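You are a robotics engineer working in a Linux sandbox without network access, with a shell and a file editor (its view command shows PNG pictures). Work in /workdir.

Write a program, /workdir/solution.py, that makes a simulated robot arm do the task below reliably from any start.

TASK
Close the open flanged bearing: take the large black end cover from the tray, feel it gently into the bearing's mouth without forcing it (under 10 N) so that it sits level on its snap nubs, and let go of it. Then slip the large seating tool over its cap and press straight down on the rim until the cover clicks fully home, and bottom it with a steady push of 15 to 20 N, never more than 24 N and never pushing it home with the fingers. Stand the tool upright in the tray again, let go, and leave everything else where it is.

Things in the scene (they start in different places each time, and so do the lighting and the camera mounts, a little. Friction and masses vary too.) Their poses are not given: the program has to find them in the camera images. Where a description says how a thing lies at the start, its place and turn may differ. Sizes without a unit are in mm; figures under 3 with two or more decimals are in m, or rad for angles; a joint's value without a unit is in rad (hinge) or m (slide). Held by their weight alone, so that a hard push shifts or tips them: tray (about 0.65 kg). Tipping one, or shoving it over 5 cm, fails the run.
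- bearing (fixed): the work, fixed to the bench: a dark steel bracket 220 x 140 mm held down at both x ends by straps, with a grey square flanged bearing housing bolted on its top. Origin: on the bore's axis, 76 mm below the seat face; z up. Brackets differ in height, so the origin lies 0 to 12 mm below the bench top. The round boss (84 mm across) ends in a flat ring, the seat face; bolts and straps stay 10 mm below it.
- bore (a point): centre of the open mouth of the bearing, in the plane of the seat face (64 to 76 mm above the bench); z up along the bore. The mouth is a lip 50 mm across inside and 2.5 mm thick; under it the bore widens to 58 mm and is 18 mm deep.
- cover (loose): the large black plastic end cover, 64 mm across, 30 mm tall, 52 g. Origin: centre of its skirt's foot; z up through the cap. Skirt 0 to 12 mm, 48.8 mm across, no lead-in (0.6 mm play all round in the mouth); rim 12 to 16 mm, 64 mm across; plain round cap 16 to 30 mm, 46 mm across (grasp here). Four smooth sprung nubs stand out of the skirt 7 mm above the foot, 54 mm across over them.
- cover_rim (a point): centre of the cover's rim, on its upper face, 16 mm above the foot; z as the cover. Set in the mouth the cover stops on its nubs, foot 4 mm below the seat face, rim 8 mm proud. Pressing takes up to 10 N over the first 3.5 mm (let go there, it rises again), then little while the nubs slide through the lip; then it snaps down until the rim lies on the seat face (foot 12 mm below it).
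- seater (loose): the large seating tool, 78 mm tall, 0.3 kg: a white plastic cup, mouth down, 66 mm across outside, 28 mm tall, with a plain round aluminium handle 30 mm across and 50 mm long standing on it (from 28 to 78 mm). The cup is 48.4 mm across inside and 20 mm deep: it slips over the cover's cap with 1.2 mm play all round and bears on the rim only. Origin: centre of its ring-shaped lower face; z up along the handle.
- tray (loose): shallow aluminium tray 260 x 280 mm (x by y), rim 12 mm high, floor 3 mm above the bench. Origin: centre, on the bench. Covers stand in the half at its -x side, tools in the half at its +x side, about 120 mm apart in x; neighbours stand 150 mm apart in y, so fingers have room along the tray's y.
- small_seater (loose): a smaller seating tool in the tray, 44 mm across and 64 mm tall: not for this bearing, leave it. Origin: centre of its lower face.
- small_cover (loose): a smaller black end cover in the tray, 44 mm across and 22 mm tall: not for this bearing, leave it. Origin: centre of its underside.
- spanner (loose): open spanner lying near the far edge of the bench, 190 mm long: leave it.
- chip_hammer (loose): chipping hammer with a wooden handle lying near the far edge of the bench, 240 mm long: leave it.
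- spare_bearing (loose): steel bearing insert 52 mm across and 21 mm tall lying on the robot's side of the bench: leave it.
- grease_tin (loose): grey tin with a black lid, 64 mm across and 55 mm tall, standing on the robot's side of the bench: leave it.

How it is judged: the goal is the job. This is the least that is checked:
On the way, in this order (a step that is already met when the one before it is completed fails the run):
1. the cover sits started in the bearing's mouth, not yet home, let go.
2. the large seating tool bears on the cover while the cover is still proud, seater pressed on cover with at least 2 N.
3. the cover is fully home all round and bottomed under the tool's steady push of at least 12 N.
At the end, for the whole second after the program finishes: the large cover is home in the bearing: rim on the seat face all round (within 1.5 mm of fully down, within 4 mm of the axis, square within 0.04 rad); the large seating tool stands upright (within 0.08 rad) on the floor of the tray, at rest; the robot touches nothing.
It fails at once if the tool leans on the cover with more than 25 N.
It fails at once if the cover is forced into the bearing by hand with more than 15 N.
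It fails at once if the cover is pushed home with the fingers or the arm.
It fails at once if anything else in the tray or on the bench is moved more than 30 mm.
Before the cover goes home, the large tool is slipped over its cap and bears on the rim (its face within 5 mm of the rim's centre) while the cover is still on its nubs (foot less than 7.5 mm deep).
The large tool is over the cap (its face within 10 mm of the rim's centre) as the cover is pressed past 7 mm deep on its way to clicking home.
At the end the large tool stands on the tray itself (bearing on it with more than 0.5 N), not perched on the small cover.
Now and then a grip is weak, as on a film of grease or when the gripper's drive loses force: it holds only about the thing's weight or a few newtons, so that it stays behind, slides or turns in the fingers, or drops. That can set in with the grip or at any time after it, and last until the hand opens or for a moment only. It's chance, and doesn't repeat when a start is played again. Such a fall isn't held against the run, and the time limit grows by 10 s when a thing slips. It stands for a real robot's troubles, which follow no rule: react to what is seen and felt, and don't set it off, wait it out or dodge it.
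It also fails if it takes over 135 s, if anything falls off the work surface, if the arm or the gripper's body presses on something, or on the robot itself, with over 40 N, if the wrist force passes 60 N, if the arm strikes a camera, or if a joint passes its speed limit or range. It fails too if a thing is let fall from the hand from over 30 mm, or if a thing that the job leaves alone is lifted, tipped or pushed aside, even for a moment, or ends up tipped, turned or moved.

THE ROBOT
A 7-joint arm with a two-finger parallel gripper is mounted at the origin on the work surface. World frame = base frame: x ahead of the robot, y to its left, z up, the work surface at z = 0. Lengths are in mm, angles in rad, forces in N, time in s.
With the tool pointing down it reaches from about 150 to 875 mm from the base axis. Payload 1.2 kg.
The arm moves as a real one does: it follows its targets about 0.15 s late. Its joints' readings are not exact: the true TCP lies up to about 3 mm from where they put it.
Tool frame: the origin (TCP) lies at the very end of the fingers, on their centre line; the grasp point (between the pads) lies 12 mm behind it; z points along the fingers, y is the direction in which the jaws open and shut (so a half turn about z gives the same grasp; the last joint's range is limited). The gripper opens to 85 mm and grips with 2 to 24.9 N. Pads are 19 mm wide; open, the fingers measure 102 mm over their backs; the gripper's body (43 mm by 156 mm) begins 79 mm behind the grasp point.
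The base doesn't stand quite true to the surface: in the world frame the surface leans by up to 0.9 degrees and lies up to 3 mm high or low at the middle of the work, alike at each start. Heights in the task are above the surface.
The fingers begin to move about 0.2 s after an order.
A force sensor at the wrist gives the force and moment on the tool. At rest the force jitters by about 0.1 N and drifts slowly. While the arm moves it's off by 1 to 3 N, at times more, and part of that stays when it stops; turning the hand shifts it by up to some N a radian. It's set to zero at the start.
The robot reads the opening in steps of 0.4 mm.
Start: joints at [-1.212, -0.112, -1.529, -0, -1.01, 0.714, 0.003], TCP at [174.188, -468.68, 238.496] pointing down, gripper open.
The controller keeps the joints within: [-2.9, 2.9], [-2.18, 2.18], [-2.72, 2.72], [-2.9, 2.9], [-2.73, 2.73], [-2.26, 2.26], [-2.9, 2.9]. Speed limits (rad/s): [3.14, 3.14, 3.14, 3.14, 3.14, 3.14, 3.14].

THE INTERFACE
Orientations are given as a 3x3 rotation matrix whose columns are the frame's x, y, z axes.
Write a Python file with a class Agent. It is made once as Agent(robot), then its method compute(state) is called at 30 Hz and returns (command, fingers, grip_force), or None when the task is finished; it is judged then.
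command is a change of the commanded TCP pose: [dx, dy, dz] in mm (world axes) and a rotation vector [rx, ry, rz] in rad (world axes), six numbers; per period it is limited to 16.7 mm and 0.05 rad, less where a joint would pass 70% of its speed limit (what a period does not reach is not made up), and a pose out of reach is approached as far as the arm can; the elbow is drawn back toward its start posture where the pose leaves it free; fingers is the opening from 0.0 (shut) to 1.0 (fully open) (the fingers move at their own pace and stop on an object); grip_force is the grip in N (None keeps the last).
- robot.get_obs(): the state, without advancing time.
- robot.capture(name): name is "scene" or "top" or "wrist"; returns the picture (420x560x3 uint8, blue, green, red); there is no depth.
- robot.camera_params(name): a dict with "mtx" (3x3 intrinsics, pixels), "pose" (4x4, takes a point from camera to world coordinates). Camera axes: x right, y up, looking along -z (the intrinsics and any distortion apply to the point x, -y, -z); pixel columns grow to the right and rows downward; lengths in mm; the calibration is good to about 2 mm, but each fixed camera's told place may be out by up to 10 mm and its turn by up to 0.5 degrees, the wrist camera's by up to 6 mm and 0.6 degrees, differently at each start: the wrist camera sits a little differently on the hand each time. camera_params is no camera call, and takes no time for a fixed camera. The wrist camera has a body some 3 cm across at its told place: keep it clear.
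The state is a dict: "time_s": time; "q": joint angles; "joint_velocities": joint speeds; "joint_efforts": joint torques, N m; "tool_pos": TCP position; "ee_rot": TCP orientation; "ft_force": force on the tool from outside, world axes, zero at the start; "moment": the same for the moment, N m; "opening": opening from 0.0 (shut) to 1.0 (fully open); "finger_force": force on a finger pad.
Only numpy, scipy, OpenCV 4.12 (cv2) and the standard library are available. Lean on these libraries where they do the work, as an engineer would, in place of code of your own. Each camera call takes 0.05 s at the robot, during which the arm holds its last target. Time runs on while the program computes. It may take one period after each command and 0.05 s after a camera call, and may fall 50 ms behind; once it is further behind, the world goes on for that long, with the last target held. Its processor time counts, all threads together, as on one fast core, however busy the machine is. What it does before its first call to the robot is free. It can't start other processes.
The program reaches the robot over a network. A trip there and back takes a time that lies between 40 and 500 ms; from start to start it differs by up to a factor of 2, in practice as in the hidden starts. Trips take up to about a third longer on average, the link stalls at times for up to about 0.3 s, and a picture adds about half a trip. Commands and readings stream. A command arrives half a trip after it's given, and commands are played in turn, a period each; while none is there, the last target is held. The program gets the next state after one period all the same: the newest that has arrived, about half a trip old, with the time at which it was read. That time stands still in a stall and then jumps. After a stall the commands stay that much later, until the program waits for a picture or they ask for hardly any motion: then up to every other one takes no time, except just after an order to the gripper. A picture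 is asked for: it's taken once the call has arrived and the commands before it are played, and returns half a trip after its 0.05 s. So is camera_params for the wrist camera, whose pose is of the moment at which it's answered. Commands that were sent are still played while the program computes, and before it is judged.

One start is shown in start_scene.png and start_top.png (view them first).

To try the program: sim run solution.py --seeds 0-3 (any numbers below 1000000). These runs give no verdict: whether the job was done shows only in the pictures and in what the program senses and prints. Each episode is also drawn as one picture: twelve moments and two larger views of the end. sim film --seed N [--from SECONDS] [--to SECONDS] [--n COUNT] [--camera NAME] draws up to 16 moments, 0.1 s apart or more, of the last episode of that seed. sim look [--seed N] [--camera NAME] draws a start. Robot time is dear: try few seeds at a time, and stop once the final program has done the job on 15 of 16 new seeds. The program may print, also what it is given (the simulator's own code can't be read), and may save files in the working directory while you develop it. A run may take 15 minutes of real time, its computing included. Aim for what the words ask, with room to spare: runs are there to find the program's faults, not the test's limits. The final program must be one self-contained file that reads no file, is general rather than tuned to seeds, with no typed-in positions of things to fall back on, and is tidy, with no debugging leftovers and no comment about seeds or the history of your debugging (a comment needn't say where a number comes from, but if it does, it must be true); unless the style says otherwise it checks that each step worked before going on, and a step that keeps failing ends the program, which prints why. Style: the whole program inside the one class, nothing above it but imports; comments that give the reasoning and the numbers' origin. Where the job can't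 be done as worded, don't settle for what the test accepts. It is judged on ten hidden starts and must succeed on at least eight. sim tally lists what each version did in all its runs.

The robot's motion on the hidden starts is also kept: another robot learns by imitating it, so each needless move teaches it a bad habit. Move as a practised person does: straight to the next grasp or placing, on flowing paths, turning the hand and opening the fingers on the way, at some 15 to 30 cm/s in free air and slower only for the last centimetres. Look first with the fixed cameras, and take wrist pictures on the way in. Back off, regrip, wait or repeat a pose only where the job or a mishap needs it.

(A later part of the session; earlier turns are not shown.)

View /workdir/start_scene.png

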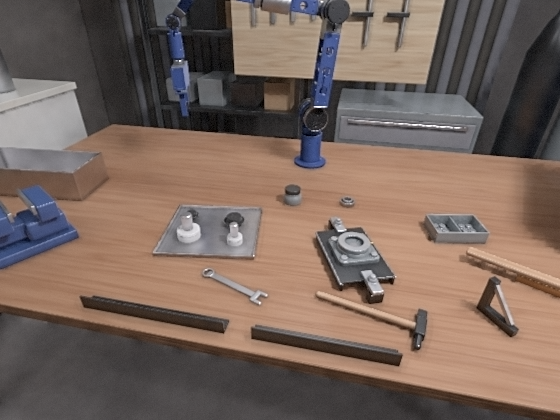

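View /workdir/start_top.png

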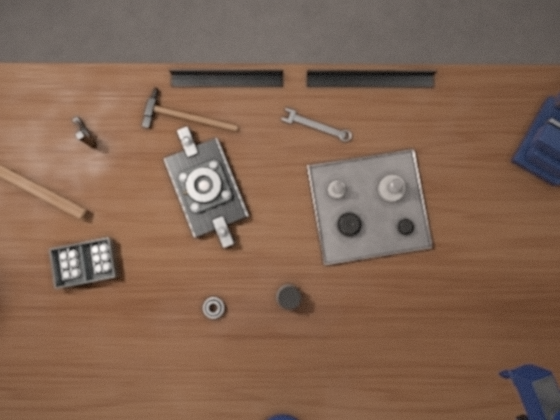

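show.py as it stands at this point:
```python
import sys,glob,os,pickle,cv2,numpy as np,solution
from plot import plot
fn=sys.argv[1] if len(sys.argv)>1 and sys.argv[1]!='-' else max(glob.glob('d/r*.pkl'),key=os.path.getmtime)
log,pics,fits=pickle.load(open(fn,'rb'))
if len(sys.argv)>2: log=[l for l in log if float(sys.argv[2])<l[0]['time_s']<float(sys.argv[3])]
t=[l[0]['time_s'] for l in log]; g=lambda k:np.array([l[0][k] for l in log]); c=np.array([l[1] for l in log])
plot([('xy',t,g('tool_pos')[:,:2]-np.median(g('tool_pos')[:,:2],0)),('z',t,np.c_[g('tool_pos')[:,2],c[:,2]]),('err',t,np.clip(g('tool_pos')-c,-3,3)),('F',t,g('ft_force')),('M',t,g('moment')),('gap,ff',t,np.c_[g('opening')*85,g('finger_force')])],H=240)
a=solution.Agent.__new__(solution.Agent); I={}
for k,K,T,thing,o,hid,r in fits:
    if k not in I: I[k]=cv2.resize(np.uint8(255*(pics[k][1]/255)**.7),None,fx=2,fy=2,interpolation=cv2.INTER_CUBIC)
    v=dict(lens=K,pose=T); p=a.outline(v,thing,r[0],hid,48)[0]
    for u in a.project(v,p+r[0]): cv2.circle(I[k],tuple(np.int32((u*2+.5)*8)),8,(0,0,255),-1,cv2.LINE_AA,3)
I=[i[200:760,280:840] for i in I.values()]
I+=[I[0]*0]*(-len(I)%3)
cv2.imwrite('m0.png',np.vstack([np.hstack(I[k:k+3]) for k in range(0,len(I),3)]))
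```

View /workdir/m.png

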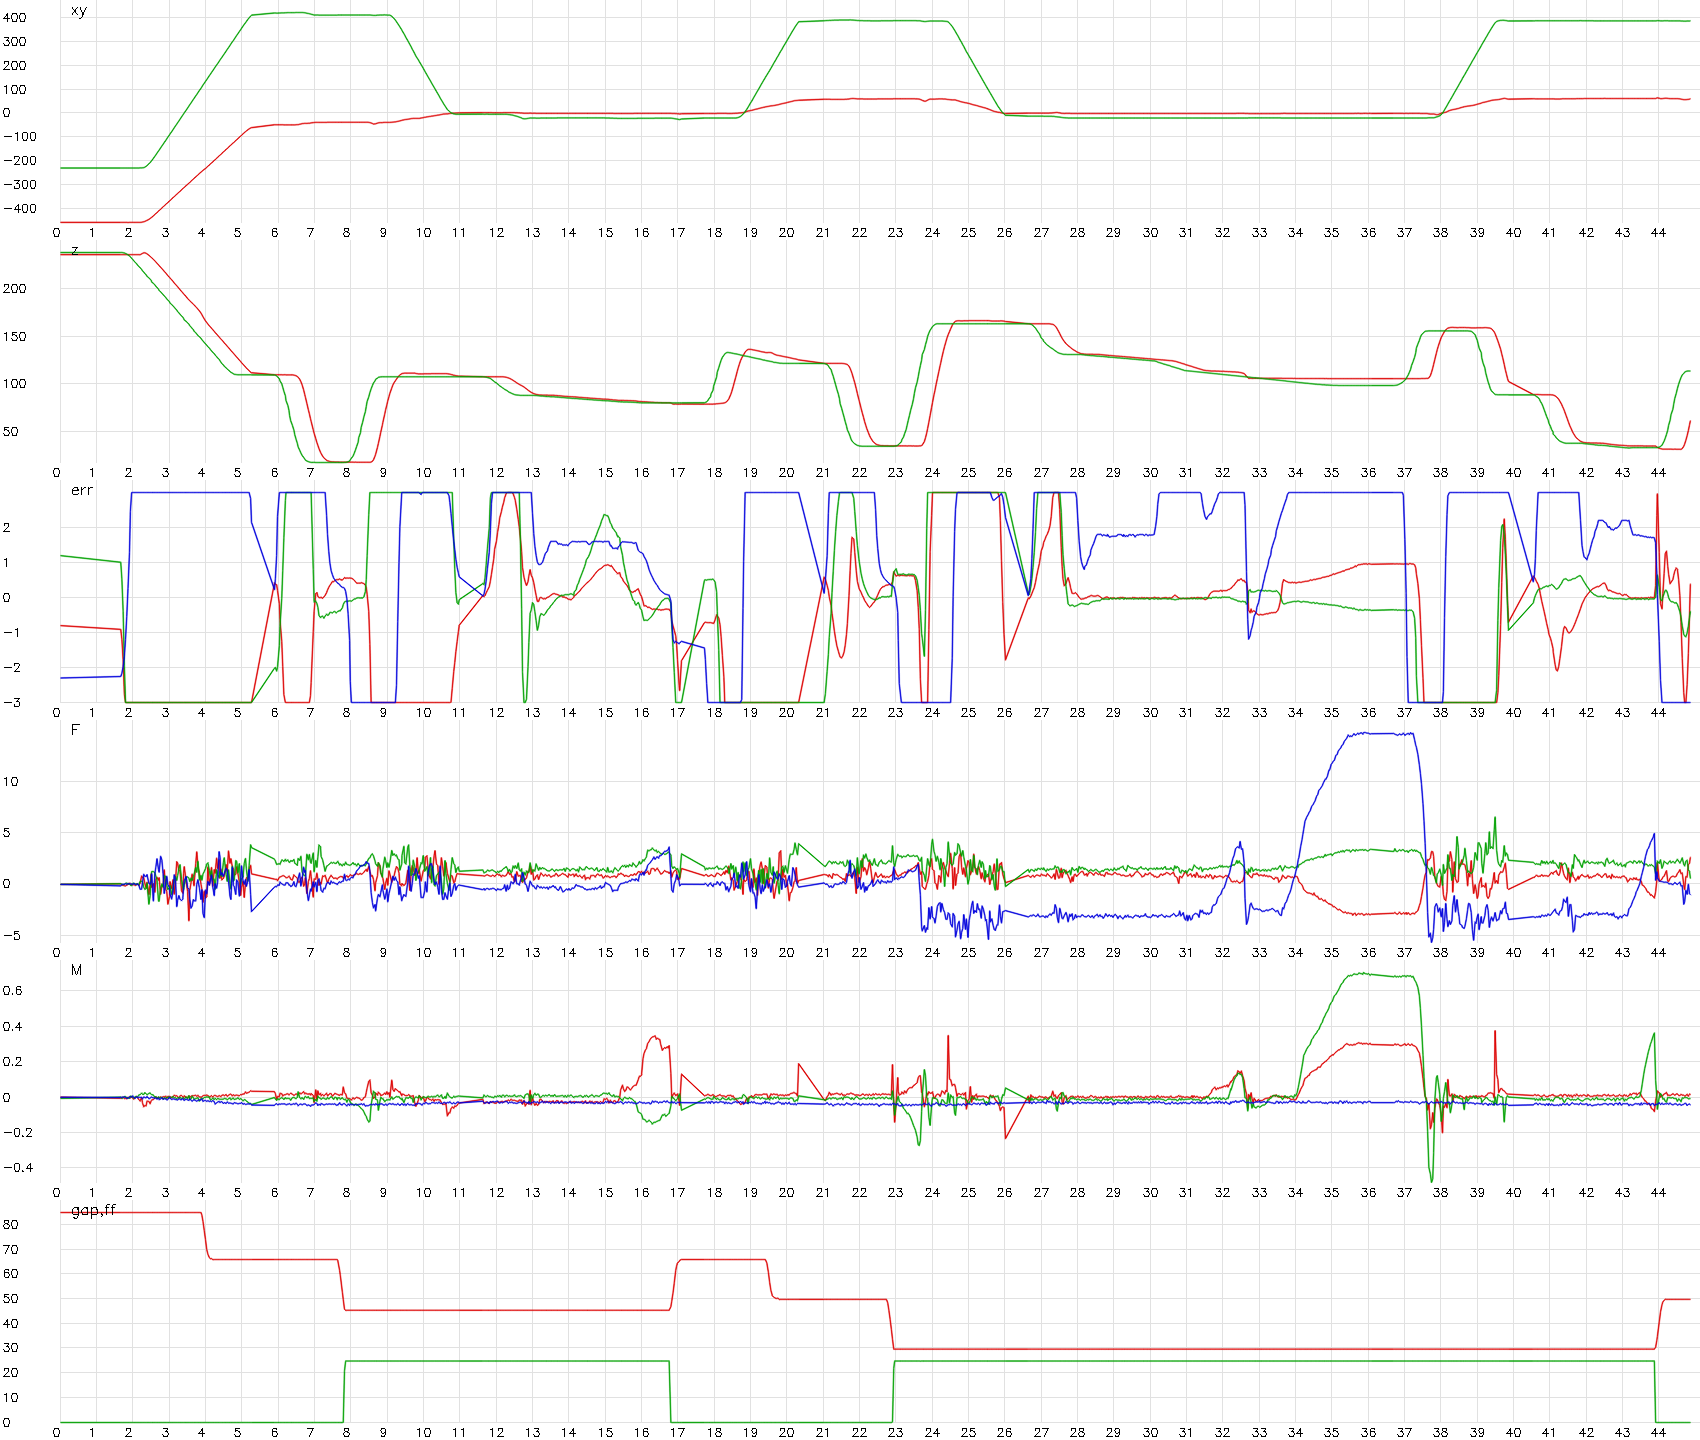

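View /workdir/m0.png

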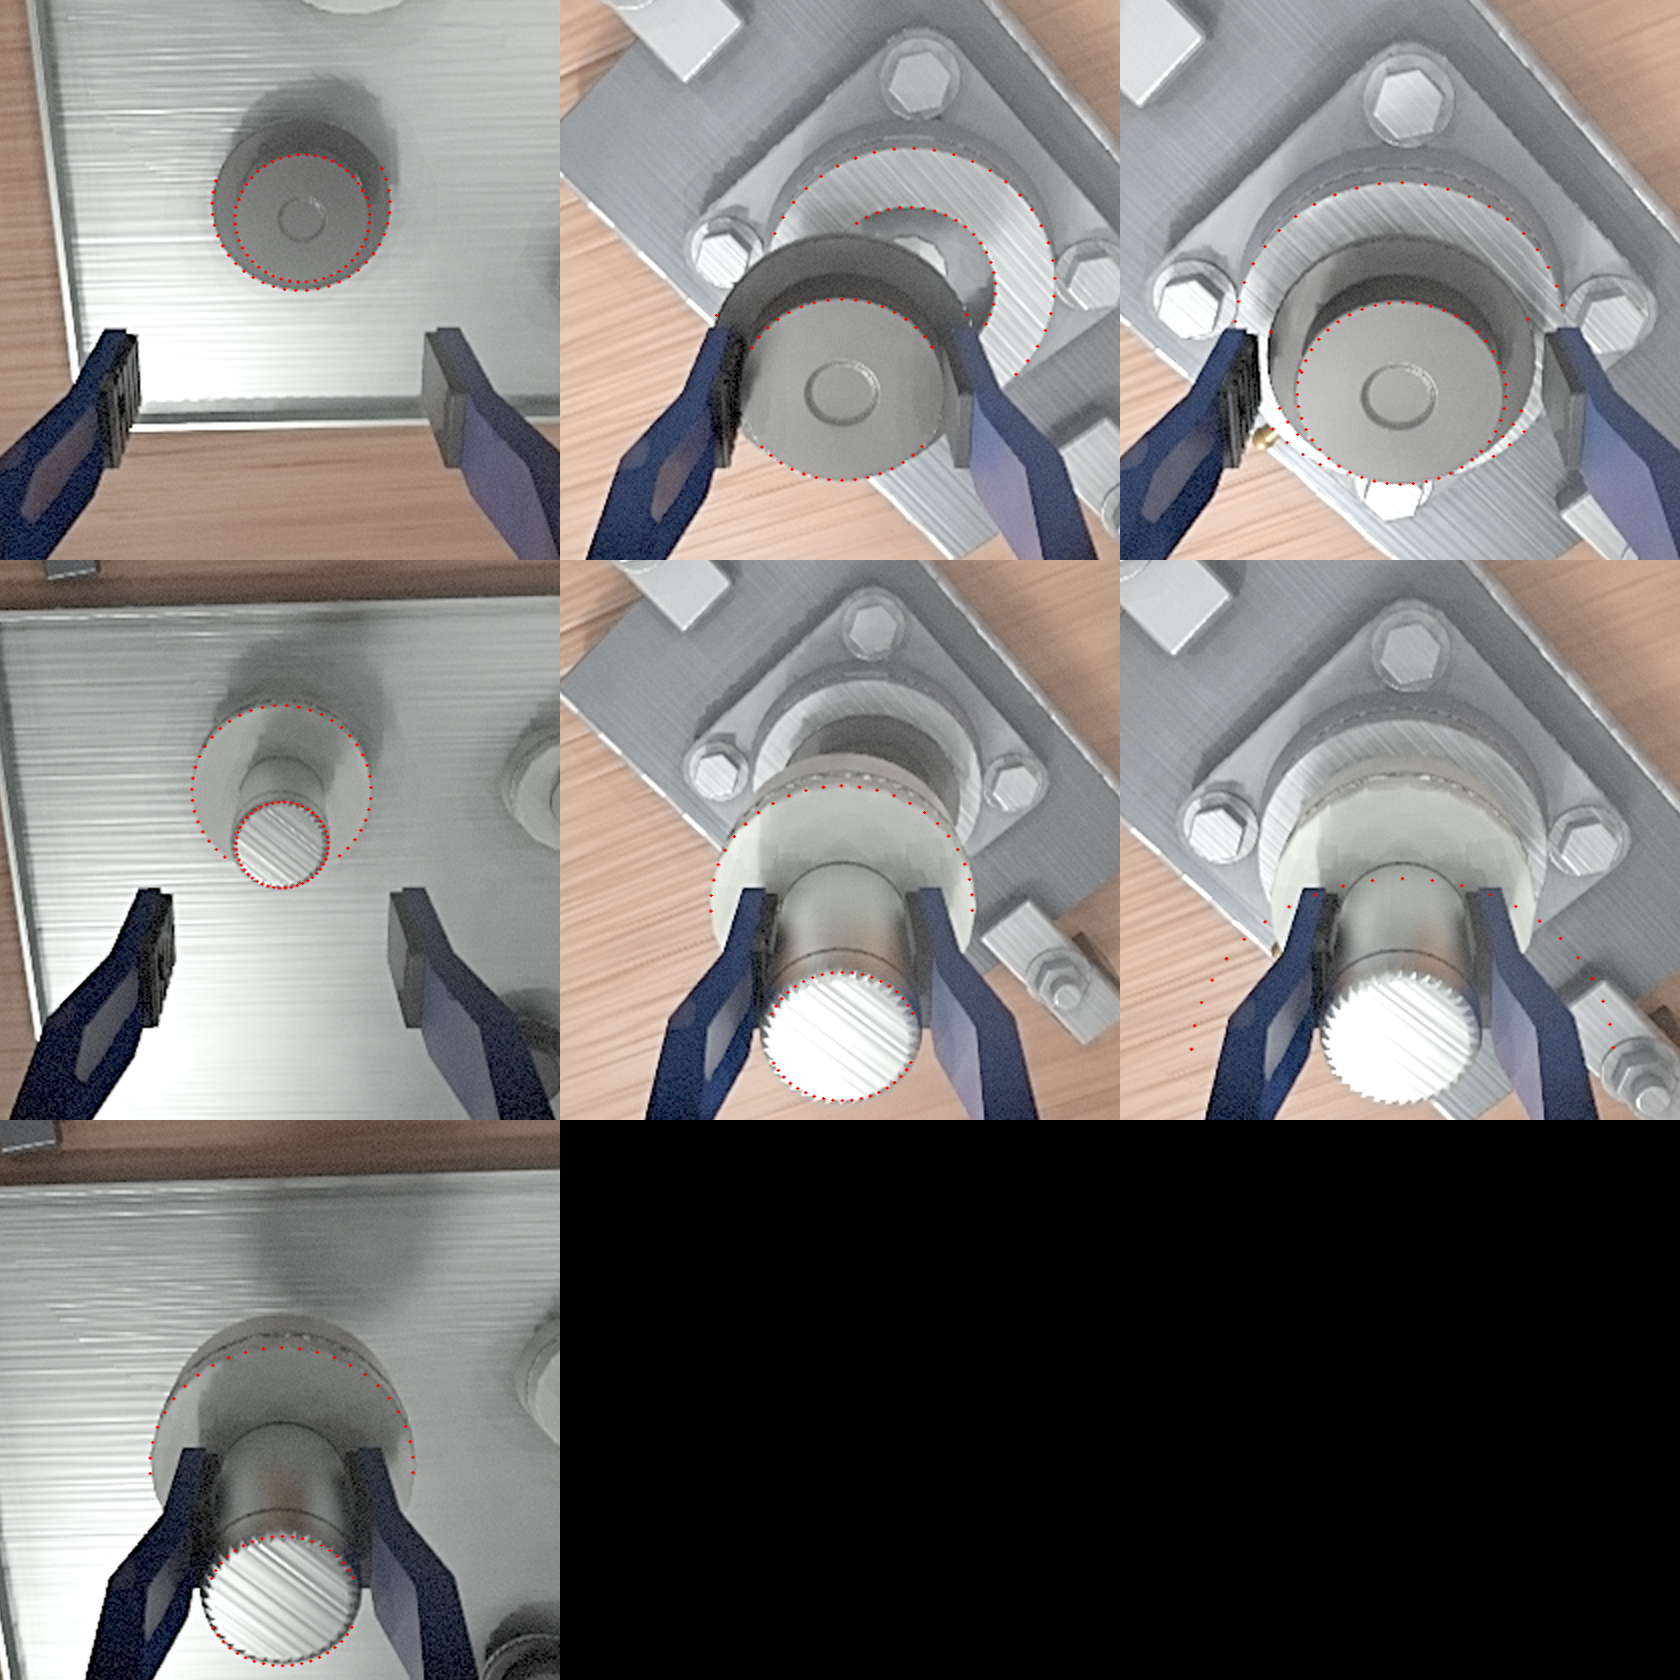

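```bash
cd /workdir; cp d/r216345517.pkl d/second.pkl; python3 show.py - 12.6 18.5; cp m.png m1.png; python3 show.py - 28 38.2
```

View /workdir/m1.png

View /workdir/m.png

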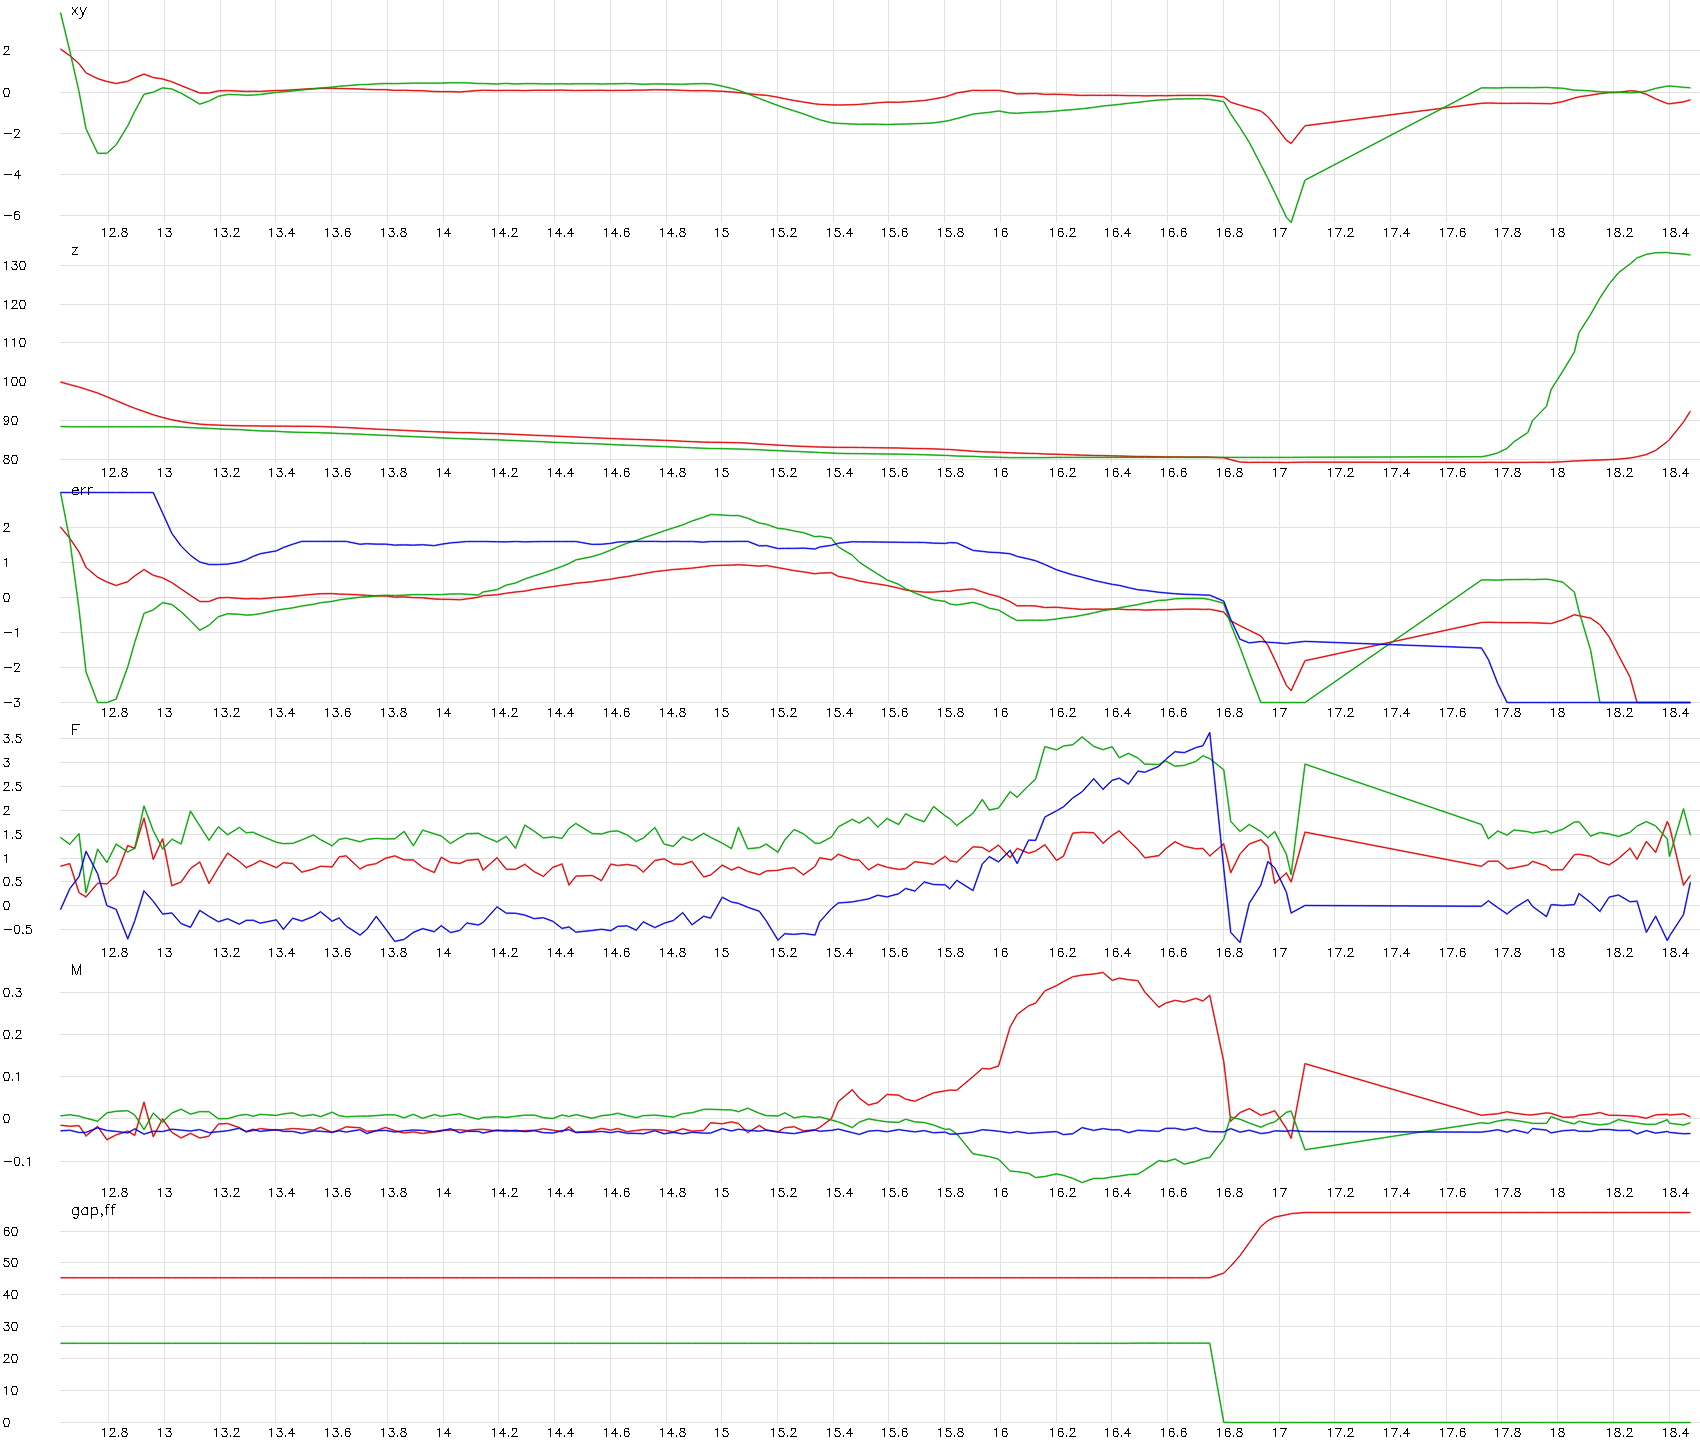

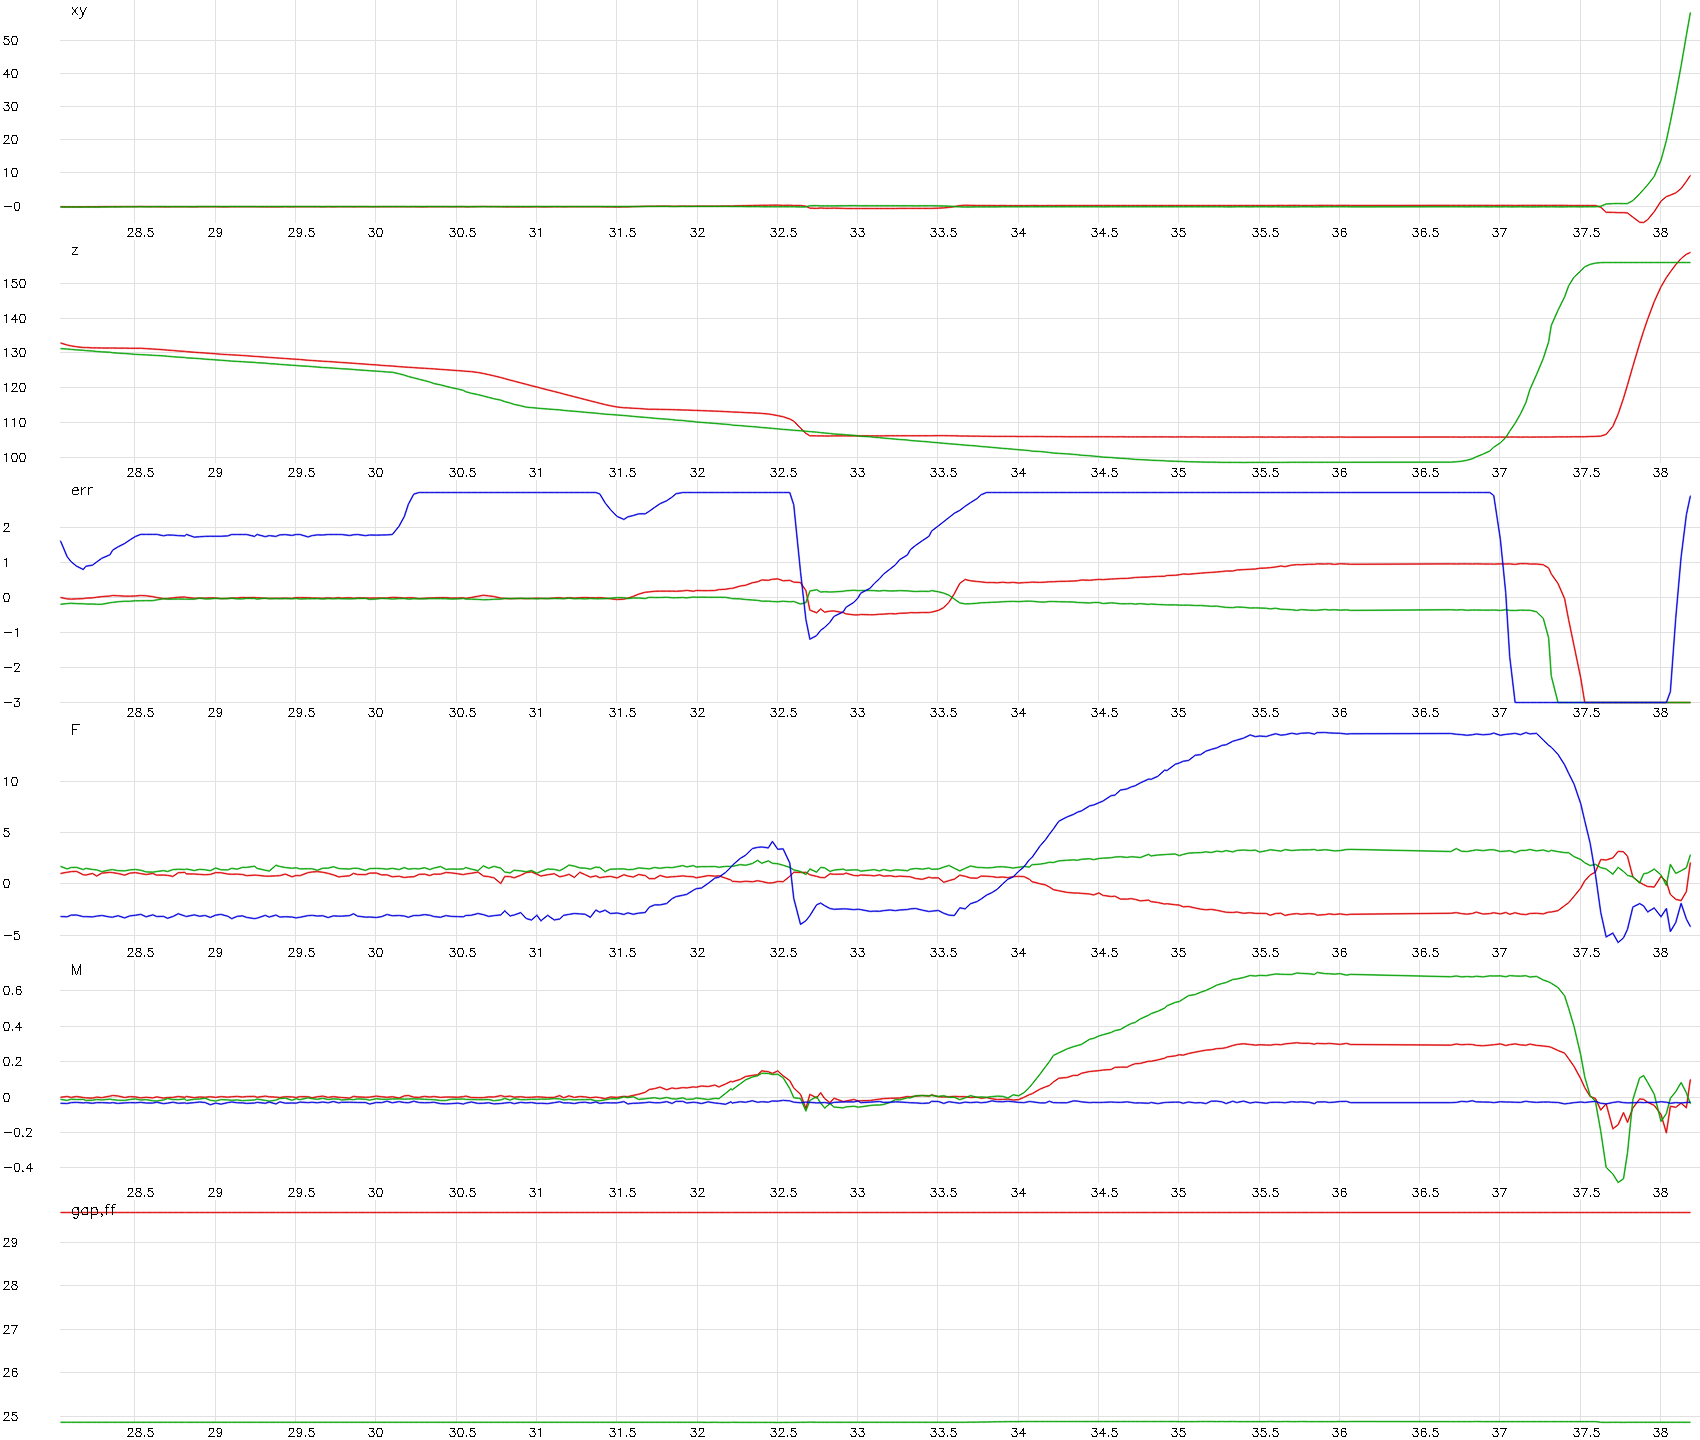

